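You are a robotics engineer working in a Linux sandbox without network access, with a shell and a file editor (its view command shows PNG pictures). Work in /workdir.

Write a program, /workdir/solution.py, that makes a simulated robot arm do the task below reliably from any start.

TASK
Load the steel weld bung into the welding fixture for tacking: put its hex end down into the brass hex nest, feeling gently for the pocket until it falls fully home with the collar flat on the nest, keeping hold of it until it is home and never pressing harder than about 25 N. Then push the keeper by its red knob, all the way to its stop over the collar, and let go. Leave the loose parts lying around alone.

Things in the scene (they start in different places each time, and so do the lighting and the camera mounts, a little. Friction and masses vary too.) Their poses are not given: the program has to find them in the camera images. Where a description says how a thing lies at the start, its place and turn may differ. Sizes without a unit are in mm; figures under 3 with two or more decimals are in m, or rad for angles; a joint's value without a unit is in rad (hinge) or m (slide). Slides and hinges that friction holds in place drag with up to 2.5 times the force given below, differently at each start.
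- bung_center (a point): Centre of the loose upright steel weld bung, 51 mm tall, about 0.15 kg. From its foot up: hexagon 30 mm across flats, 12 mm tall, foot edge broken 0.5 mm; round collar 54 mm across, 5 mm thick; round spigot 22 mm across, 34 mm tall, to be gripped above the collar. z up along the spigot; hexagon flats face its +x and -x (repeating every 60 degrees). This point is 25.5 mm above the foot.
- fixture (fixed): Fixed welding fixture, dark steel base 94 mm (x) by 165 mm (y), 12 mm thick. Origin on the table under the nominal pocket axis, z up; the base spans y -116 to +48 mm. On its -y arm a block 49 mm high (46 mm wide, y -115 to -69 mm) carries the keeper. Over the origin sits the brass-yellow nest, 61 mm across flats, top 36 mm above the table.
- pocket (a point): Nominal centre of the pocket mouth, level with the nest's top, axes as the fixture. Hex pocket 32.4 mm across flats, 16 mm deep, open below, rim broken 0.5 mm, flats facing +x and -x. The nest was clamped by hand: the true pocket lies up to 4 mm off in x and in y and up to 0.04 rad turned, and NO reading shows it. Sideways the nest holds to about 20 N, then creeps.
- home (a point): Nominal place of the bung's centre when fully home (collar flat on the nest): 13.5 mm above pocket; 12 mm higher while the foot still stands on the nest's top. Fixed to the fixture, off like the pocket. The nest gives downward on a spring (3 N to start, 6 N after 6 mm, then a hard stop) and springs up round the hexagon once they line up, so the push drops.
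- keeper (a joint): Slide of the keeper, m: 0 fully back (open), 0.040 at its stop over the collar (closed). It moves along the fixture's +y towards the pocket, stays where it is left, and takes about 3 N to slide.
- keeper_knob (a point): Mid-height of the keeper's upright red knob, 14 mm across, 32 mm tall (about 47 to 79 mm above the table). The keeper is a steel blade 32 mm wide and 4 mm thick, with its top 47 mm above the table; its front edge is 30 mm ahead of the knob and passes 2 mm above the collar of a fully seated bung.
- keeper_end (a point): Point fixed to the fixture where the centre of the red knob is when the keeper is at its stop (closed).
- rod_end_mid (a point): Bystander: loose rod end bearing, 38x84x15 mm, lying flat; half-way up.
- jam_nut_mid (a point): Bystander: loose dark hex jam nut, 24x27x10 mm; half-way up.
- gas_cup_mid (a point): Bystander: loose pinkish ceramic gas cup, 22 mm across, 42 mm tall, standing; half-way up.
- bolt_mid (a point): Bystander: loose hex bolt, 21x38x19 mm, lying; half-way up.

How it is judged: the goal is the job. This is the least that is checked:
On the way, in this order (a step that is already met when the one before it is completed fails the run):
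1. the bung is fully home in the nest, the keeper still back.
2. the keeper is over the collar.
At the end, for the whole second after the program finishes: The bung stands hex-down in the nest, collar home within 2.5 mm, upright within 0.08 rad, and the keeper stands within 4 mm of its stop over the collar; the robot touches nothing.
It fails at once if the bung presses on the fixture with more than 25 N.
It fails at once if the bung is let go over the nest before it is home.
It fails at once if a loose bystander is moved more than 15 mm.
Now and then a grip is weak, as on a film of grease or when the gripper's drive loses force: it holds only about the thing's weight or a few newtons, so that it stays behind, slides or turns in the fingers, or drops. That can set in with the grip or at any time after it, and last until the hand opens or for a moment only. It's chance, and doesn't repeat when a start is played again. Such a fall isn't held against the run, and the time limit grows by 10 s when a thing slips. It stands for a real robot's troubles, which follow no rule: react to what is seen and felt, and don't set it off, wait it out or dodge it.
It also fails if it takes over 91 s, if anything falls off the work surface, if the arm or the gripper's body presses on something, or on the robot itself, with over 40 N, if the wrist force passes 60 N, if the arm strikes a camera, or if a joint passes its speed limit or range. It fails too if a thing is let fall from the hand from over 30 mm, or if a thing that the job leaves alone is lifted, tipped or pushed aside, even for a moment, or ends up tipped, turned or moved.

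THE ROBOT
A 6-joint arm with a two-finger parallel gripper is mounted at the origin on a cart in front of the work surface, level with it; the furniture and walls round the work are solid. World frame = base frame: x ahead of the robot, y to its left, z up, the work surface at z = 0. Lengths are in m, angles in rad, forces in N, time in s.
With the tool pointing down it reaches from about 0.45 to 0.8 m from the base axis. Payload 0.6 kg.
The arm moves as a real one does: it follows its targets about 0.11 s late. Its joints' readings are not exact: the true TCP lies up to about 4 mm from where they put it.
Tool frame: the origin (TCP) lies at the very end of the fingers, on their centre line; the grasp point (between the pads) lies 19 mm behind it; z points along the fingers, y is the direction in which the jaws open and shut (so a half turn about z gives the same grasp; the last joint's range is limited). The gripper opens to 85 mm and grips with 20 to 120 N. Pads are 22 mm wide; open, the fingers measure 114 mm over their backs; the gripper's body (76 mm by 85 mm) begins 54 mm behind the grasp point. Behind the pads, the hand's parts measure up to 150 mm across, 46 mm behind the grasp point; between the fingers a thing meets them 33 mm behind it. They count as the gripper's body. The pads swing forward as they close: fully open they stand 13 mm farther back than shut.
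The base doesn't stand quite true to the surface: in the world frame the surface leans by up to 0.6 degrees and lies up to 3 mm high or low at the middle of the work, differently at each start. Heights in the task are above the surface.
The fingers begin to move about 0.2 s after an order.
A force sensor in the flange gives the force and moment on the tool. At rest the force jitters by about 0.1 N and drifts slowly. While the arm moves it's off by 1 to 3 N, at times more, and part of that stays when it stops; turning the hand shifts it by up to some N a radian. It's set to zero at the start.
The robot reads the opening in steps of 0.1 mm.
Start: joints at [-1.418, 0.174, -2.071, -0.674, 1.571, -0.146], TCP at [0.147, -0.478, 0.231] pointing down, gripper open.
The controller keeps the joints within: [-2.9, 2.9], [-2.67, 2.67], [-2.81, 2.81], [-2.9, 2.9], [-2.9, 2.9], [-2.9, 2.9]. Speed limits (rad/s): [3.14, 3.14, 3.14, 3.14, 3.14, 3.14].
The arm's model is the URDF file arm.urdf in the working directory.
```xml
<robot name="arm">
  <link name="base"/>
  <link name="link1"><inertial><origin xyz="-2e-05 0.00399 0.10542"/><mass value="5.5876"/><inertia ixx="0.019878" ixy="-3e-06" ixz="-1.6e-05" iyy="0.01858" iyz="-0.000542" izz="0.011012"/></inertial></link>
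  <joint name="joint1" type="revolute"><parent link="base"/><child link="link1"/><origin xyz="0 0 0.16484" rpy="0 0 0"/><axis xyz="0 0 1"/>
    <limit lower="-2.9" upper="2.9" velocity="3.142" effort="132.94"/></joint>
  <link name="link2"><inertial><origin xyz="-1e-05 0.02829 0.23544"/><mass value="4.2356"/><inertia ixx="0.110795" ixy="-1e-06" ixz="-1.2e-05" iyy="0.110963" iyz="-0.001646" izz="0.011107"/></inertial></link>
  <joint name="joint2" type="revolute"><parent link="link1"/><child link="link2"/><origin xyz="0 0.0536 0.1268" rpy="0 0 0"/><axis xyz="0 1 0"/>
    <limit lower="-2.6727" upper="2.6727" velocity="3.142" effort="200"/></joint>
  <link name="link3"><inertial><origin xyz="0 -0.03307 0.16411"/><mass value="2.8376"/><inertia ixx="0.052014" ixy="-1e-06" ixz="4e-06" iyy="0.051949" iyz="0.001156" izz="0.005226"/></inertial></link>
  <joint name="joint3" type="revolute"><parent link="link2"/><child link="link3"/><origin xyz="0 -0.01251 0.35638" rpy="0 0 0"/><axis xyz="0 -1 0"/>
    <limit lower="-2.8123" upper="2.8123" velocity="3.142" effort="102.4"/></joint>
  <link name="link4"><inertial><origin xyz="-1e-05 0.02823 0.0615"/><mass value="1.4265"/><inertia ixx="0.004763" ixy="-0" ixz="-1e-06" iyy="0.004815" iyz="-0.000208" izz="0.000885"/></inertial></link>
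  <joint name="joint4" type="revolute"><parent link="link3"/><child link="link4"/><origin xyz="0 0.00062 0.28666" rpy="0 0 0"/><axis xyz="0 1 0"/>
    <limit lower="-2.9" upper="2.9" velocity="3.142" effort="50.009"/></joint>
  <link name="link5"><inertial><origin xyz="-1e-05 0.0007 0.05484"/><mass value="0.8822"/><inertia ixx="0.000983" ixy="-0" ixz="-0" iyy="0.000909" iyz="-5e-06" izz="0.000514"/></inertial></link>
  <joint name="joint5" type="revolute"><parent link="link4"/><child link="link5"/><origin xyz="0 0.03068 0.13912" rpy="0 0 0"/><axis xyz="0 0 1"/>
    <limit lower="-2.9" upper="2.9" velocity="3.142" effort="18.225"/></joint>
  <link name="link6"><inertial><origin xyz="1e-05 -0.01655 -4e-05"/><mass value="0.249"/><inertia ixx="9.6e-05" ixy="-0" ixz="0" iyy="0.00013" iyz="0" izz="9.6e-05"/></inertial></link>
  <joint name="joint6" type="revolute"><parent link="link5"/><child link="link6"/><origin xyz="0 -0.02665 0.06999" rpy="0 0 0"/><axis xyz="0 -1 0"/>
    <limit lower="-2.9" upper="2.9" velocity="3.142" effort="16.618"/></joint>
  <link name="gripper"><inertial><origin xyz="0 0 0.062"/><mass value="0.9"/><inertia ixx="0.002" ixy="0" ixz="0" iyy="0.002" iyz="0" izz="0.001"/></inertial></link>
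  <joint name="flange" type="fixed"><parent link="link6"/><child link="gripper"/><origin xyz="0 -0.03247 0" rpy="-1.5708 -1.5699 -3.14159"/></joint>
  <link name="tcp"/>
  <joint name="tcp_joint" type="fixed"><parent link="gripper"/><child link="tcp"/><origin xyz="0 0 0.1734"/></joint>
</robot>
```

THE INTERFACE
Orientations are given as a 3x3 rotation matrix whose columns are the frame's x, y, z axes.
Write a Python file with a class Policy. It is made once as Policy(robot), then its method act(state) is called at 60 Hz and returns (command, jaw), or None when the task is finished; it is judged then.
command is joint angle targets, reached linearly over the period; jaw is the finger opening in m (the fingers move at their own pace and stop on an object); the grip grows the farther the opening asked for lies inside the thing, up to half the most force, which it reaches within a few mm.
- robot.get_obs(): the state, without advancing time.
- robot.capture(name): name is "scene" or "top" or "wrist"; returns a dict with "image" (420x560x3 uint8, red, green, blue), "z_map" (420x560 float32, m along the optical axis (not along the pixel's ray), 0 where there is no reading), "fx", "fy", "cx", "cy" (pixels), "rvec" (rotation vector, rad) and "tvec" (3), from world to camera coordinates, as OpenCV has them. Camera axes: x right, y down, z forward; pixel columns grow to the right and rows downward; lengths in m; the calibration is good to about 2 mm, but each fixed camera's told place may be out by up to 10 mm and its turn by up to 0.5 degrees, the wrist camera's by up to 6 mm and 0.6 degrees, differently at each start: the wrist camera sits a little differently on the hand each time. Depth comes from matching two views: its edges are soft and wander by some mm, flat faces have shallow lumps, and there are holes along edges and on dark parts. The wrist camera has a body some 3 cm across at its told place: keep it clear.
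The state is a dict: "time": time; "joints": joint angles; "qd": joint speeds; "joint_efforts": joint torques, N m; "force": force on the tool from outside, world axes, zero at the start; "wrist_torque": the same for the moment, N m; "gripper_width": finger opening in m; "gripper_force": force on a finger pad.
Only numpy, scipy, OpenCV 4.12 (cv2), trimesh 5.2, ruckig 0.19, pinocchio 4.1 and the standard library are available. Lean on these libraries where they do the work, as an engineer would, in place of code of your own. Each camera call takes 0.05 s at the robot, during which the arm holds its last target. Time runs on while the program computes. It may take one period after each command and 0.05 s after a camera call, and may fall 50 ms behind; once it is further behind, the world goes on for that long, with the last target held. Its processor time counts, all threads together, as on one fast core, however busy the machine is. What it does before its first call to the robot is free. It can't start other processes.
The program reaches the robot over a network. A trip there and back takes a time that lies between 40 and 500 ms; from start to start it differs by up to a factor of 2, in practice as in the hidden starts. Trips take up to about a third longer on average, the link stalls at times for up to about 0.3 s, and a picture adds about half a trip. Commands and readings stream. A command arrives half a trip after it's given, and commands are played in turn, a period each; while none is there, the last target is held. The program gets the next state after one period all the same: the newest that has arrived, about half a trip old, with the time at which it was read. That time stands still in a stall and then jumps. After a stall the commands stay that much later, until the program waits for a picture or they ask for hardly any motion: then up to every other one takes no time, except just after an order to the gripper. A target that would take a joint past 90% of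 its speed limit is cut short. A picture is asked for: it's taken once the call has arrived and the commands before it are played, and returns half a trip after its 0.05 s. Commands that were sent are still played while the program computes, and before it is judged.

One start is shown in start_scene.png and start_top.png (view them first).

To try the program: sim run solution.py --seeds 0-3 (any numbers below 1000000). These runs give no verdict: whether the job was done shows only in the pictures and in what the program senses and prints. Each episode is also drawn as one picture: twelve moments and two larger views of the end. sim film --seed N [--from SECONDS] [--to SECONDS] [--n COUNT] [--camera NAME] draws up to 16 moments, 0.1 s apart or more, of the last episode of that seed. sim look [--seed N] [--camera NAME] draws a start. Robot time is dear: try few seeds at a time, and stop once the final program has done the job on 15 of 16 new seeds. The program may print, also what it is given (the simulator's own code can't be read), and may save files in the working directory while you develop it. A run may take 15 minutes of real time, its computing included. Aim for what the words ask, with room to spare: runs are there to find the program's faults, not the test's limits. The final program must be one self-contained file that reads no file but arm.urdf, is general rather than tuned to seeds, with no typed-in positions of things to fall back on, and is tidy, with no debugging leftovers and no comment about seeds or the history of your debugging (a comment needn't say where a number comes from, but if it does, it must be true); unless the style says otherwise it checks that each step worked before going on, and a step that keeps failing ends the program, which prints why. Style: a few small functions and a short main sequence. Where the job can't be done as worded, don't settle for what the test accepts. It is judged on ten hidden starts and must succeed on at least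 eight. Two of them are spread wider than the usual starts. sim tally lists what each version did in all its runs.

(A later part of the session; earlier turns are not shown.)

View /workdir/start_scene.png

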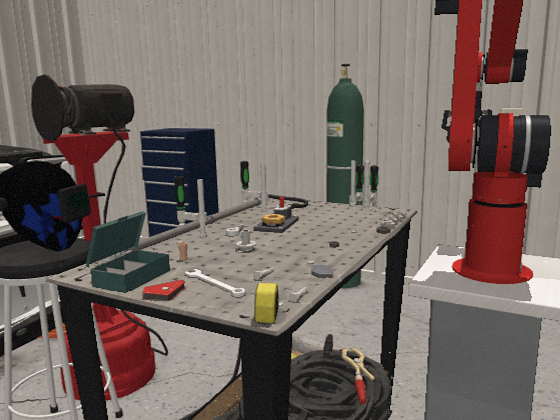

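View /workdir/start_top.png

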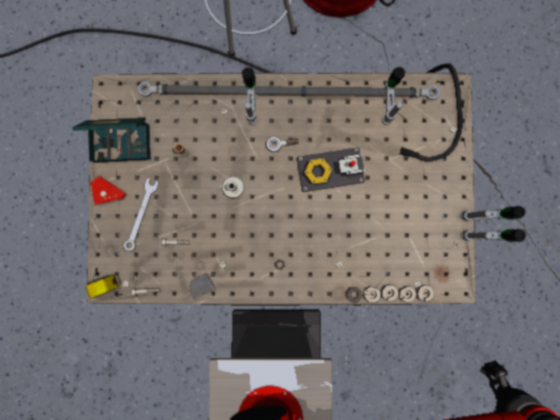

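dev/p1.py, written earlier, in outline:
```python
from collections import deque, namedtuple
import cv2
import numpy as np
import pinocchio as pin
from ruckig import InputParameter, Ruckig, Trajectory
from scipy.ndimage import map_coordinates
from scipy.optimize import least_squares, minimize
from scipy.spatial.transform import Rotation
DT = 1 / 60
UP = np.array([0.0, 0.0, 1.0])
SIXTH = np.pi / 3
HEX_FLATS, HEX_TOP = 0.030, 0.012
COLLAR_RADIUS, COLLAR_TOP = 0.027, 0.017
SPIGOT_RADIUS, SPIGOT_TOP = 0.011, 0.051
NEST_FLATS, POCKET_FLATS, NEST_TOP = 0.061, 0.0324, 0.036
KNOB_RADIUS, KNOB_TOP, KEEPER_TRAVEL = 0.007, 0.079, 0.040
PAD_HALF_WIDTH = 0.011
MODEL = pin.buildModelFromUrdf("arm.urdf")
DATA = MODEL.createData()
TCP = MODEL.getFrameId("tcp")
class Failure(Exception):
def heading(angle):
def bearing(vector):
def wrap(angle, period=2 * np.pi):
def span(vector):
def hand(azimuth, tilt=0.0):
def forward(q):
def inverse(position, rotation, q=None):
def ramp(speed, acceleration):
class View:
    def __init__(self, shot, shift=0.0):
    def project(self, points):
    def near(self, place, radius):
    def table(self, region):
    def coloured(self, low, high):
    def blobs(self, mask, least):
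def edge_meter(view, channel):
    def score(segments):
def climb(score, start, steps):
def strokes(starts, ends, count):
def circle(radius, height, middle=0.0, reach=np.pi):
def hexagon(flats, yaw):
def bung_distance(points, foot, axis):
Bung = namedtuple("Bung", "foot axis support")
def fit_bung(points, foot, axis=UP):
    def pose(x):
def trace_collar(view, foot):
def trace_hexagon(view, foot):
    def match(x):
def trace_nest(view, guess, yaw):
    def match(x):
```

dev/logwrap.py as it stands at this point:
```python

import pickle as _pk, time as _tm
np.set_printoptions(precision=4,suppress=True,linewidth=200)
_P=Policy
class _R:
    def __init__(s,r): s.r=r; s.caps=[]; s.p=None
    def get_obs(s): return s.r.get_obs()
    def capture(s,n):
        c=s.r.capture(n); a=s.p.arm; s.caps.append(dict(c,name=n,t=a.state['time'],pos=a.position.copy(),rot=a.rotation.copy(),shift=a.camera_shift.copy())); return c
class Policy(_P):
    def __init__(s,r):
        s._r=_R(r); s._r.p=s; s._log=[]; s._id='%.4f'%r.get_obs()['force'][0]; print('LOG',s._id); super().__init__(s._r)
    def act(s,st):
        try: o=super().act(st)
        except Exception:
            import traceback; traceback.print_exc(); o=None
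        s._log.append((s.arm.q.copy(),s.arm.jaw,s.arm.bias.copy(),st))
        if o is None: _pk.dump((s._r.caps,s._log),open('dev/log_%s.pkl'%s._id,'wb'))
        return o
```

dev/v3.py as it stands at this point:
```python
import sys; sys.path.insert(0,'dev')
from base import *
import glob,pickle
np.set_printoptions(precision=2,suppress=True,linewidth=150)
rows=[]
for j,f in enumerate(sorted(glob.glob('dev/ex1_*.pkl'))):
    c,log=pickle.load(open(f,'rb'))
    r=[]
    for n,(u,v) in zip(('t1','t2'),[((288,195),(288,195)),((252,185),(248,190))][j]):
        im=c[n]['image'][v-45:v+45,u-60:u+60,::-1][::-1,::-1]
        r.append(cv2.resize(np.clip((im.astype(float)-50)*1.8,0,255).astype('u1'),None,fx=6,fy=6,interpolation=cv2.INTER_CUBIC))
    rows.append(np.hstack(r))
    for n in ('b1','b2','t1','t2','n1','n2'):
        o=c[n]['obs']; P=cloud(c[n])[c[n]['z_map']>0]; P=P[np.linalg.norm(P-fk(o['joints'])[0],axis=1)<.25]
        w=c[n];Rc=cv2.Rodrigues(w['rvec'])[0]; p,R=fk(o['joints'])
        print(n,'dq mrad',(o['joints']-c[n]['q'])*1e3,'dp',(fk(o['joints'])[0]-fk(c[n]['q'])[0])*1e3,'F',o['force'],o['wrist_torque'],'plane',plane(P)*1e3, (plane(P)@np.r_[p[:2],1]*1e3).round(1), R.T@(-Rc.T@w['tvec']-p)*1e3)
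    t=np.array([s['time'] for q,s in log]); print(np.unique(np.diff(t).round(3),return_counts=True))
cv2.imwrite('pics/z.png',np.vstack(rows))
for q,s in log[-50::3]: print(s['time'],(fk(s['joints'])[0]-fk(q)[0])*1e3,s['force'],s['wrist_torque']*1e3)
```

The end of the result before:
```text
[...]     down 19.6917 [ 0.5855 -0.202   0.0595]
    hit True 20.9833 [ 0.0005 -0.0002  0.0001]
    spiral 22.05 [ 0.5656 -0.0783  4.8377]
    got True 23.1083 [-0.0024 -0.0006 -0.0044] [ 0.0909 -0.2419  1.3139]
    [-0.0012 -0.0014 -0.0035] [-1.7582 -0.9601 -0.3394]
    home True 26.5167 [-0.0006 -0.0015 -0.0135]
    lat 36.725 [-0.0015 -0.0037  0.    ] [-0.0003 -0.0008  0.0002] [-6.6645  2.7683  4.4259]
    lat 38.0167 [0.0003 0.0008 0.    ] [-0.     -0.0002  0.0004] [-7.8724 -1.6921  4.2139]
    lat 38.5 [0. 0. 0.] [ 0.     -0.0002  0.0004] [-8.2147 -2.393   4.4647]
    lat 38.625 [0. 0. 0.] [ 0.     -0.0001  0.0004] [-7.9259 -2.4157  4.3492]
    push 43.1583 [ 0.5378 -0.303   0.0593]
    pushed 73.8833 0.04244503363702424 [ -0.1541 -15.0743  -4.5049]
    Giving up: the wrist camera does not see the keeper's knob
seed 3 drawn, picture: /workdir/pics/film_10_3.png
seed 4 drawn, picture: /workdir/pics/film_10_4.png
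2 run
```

```bash
cd /workdir; sed -i "s/s._id='%.4f'%r.get_obs()\['force'\]\[0\]/s._id='%06d'%(_tm.time_ns()\/\/1000%1000000)/" dev/logwrap.py; cat > dev/show.py <<'E'
import sys; sys.path.insert(0,'dev')
from p1 import *
import pickle
np.set_printoptions(precision=1,suppress=True,linewidth=150)
caps,log=pickle.load(open(f'dev/log_{sys.argv[1]}.pkl','rb'))
ims=[c['image'][...,::-1].copy() for c in caps]
for i,c in zip(ims,caps): cv2.putText(i,'%.1f'%c['t'],(5,25),0,.8,(0,0,255),2)
while len(ims)%4: ims.append(ims[0]*0)
cv2.imwrite('pics/caps.png',np.vstack([np.hstack(ims[i:i+4]) for i in range(0,len(ims),4)]))
t0,t1=(float(x) for x in sys.argv[2:4]) if len(sys.argv)>2 else (0,1e3)
L=[l for l in log if t0<=l[3]['time']<=t1]; t=np.array([l[3]['time'] for l in L])
cmd=np.array([forward(l[0])[0] for l in L]); act=np.array([forward(l[3]['joints'])[0] for l in L]); o=act[0].copy()
F=np.array([l[3]['force']-l[2] for l in L]); T=np.array([l[3]['wrist_torque'] for l in L]); G=np.array([[l[3]['gripper_width']*1e3,l[3]['gripper_force'],l[1]*1e3] for l in L])
def panel(name,*Ys):
    W,H=1600,260; im=np.full((H,W,3),255,'u1'); lo=min(y.min() for y in Ys); hi=max(y.max() for y in Ys)+1e-9
    X=lambda t_:60+(t_-t[0])/(t[-1]-t[0])*(W-70); Y=lambda y:H-20-(y-lo)/(hi-lo)*(H-30)
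    st=10**np.floor(np.log10((hi-lo)/2)); st*=2 if (hi-lo)/st>10 else 1
    for v in np.arange(np.ceil(lo/st)*st,hi,st): cv2.line(im,(60,int(Y(v))),(W,int(Y(v))),(225,)*3); cv2.putText(im,'%.3g'%v,(0,int(Y(v))+4),0,.4,(0,0,0))
    for v in range(int(t[0])+1,int(t[-1])+1): cv2.line(im,(int(X(v)),0),(int(X(v)),H-15),(225,)*3); cv2.putText(im,str(v),(int(X(v))-6,H-3),0,.4,(0,0,0))
    for k,y in enumerate(Ys):
        for j in range(3): cv2.polylines(im,[np.c_[X(t),Y(y[:,j])].astype('i4')],False,[[(0,0,220),(0,150,0),(220,0,0)],[(170,170,255),(140,220,140),(255,170,170)]][k][j],1,cv2.LINE_AA)
    cv2.putText(im,name,(70,15),0,.5,(0,0,0)); return im
cv2.imwrite('pics/plot.png',np.vstack([panel('pos',(act-o)*1e3,(cmd-o)*1e3),panel('F',F),panel('T',T),panel('grip',G)]))
E
python dev/show.py 0.0000 19 42; ls -la dev/*.pkl
```

View /workdir/pics/caps.png

```bash
cd /workdir; python dev/show.py 0.0000 19.5 39
```

View /workdir/pics/plot.png

View /workdir/pics/film_10_3.png

```text
-rw-r--r-- 1 agent agent  4940693 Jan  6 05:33 dev/cap_1799213603231.pkl
-rw-r--r-- 1 agent agent  4940693 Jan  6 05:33 dev/cap_1799213603270.pkl
-rw-r--r-- 1 agent agent  4940693 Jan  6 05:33 dev/cap_1799213603340.pkl
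-rw-r--r-- 1 agent agent  4940693 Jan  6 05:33 dev/cap_1799213603389.pkl
-rw-r--r-- 1 agent agent 11894240 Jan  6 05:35 dev/ex1_1799213759347.pkl
-rw-r--r-- 1 agent agent 11890488 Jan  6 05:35 dev/ex1_1799213759783.pkl
-rw-r--r-- 1 agent agent 22171011 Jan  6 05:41 dev/log_0.0000.pkl
```

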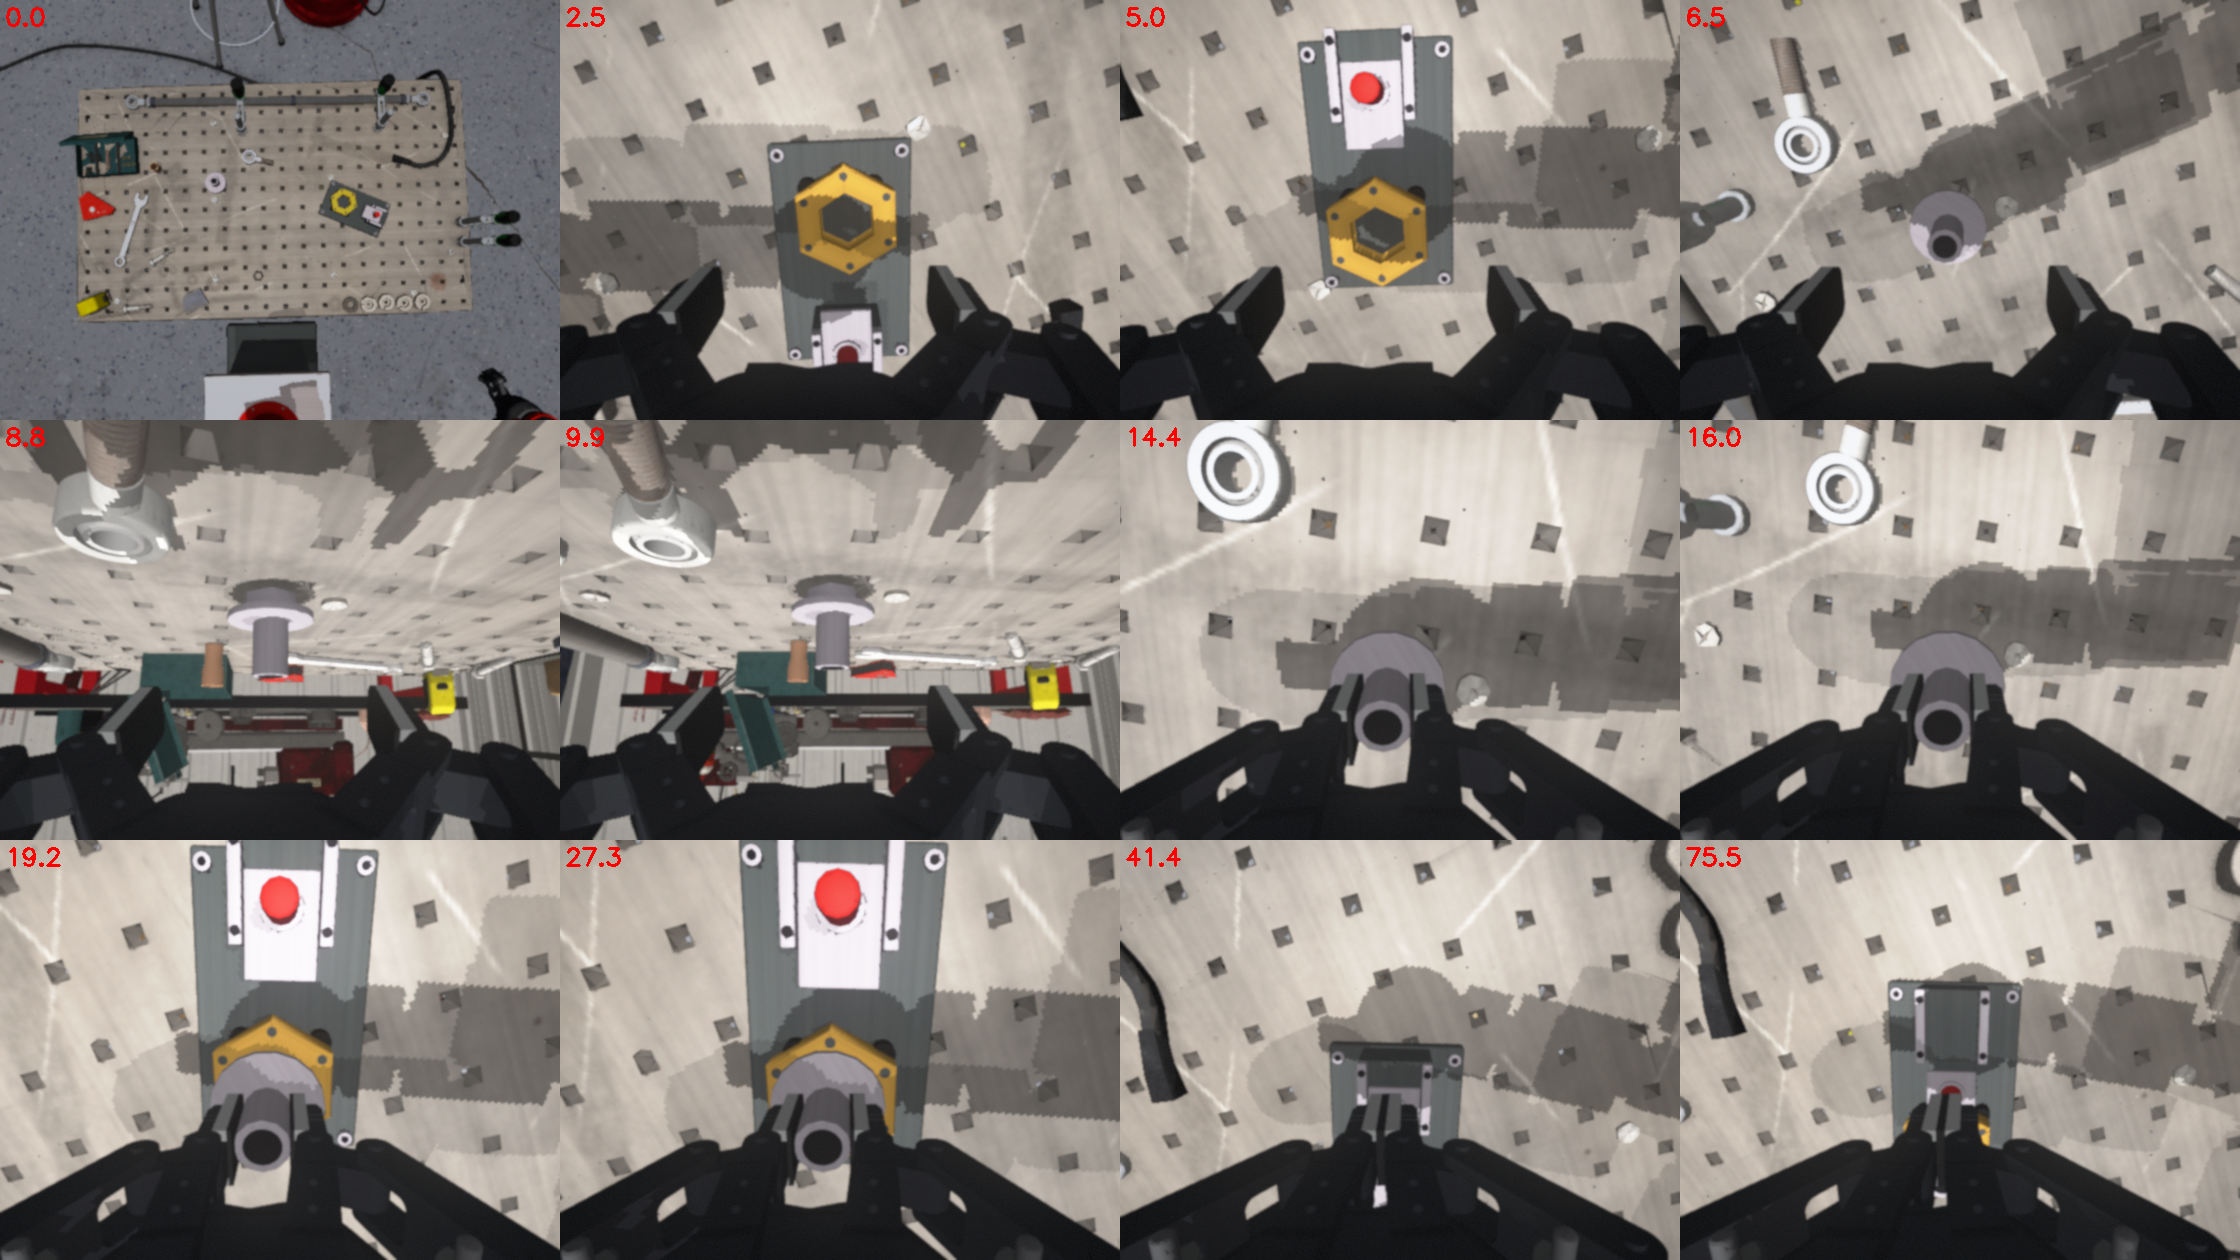

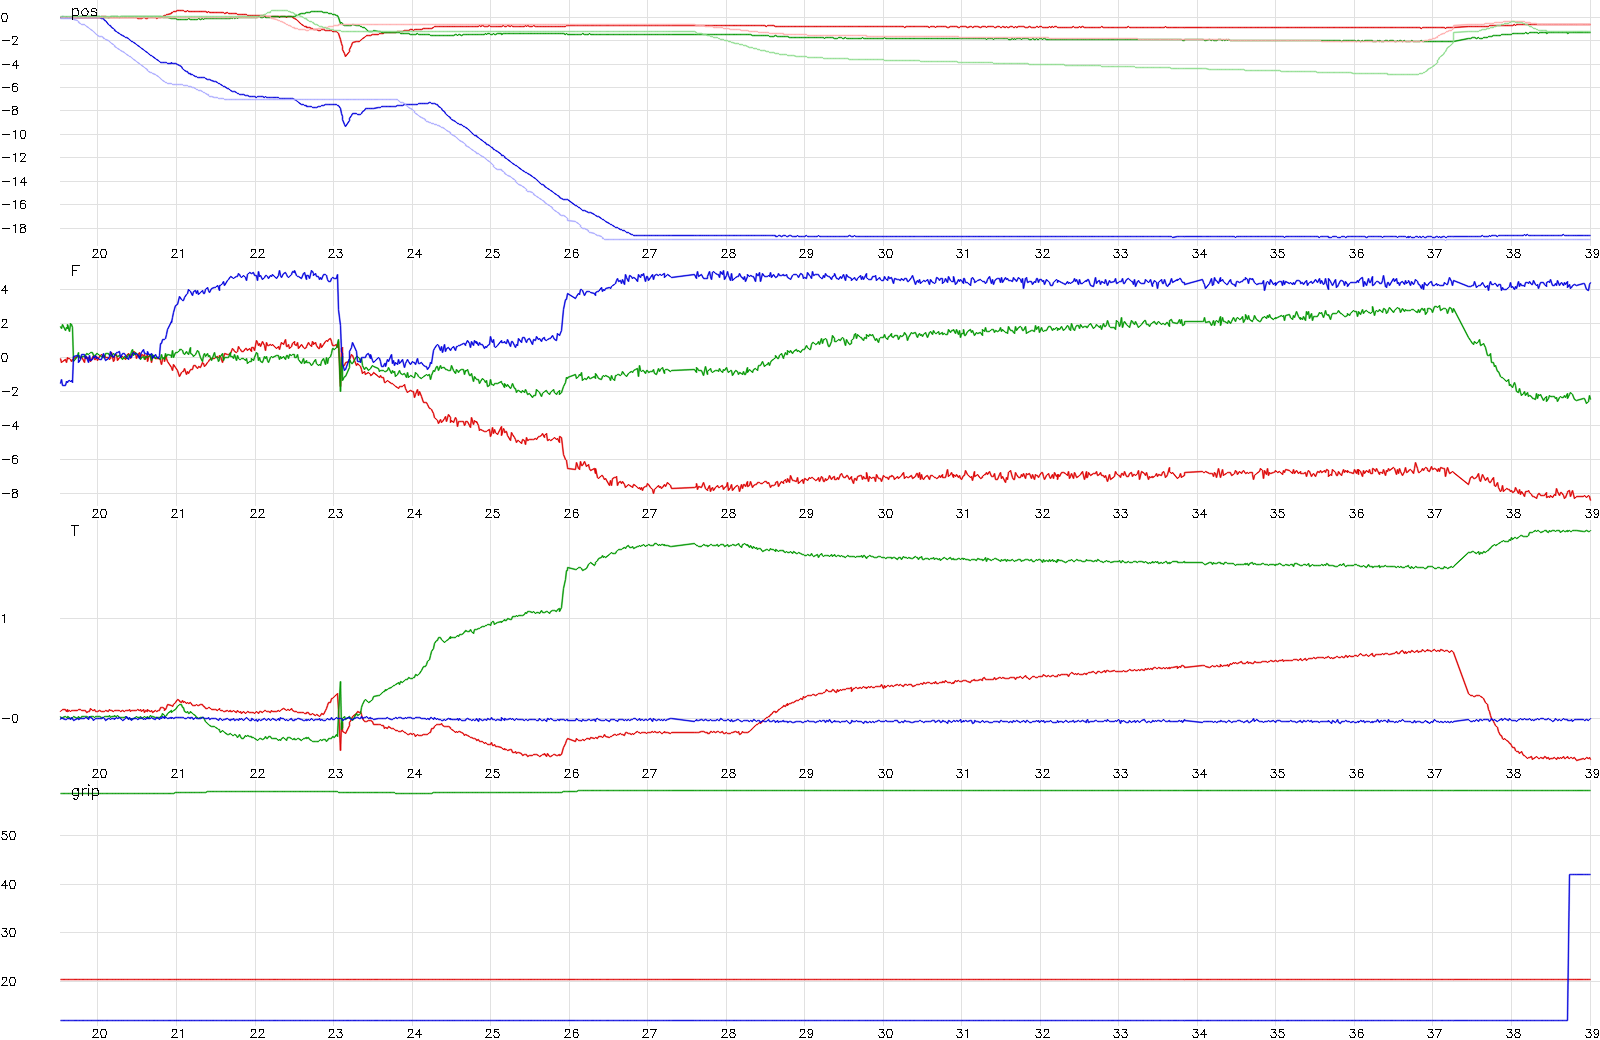

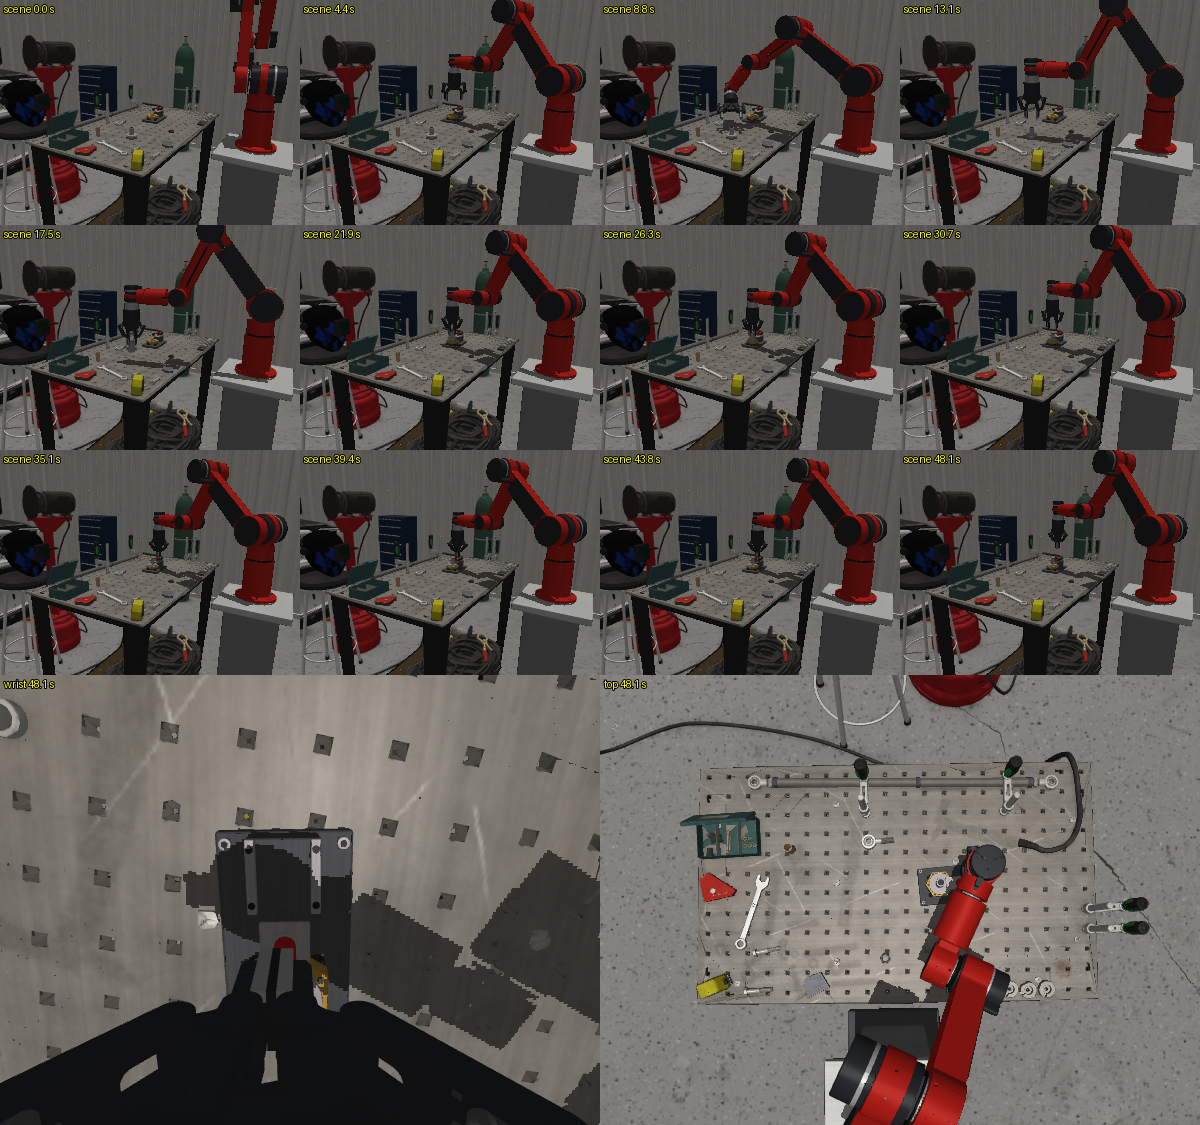

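```bash
cd /workdir; cat > dev/t3.py <<'E'
import sys; sys.path.insert(0,'dev')
exec(open('dev/p1.py').read()+open('dev/p2.py').read())
import pickle
np.set_printoptions(precision=2,suppress=True,linewidth=150)
caps,log=pickle.load(open('dev/log_0.0000.pkl','rb'))
g=np.array([.6409,.1235,0]); ims=[];ims2=[]
for c in caps[4:6]:
    v=View(c); B=see_bung(v,g); y,cf=trace_hexagon(v,B.foot); print(np.degrees(y)%60,np.degrees(bearing(v.eye-g))%60)
    s=9;w=50;u=v.project(B.foot[None])[0].astype(int)+[0,10]; im=cv2.resize(v.image[u[1]-30:u[1]+30,u[0]-w:u[0]+w,::-1],None,fx=s,fy=s,interpolation=cv2.INTER_CUBIC)
    im=np.clip((im-50.)*2,0,255).astype('u1'); ims2.append(im.copy())
    for p in v.project(strokes(*hexagon(.03,y)[:2],8).reshape(-1,3)+B.foot): cv2.circle(im,tuple(((p-u+[w,30]+.5)*s).astype(int)),1,(0,0,255),-1)
    ims.append(im)
cv2.imwrite('pics/z.png',np.vstack([np.hstack(ims),np.hstack(ims2)]))
E
python dev/t3.py; python dev/show.py 0.0000 42 76
```

View /workdir/pics/z.png

View /workdir/pics/plot.png

```text
6.216153729879601 36.52779063118446
2.0711998056643424 28.30569495612805
```

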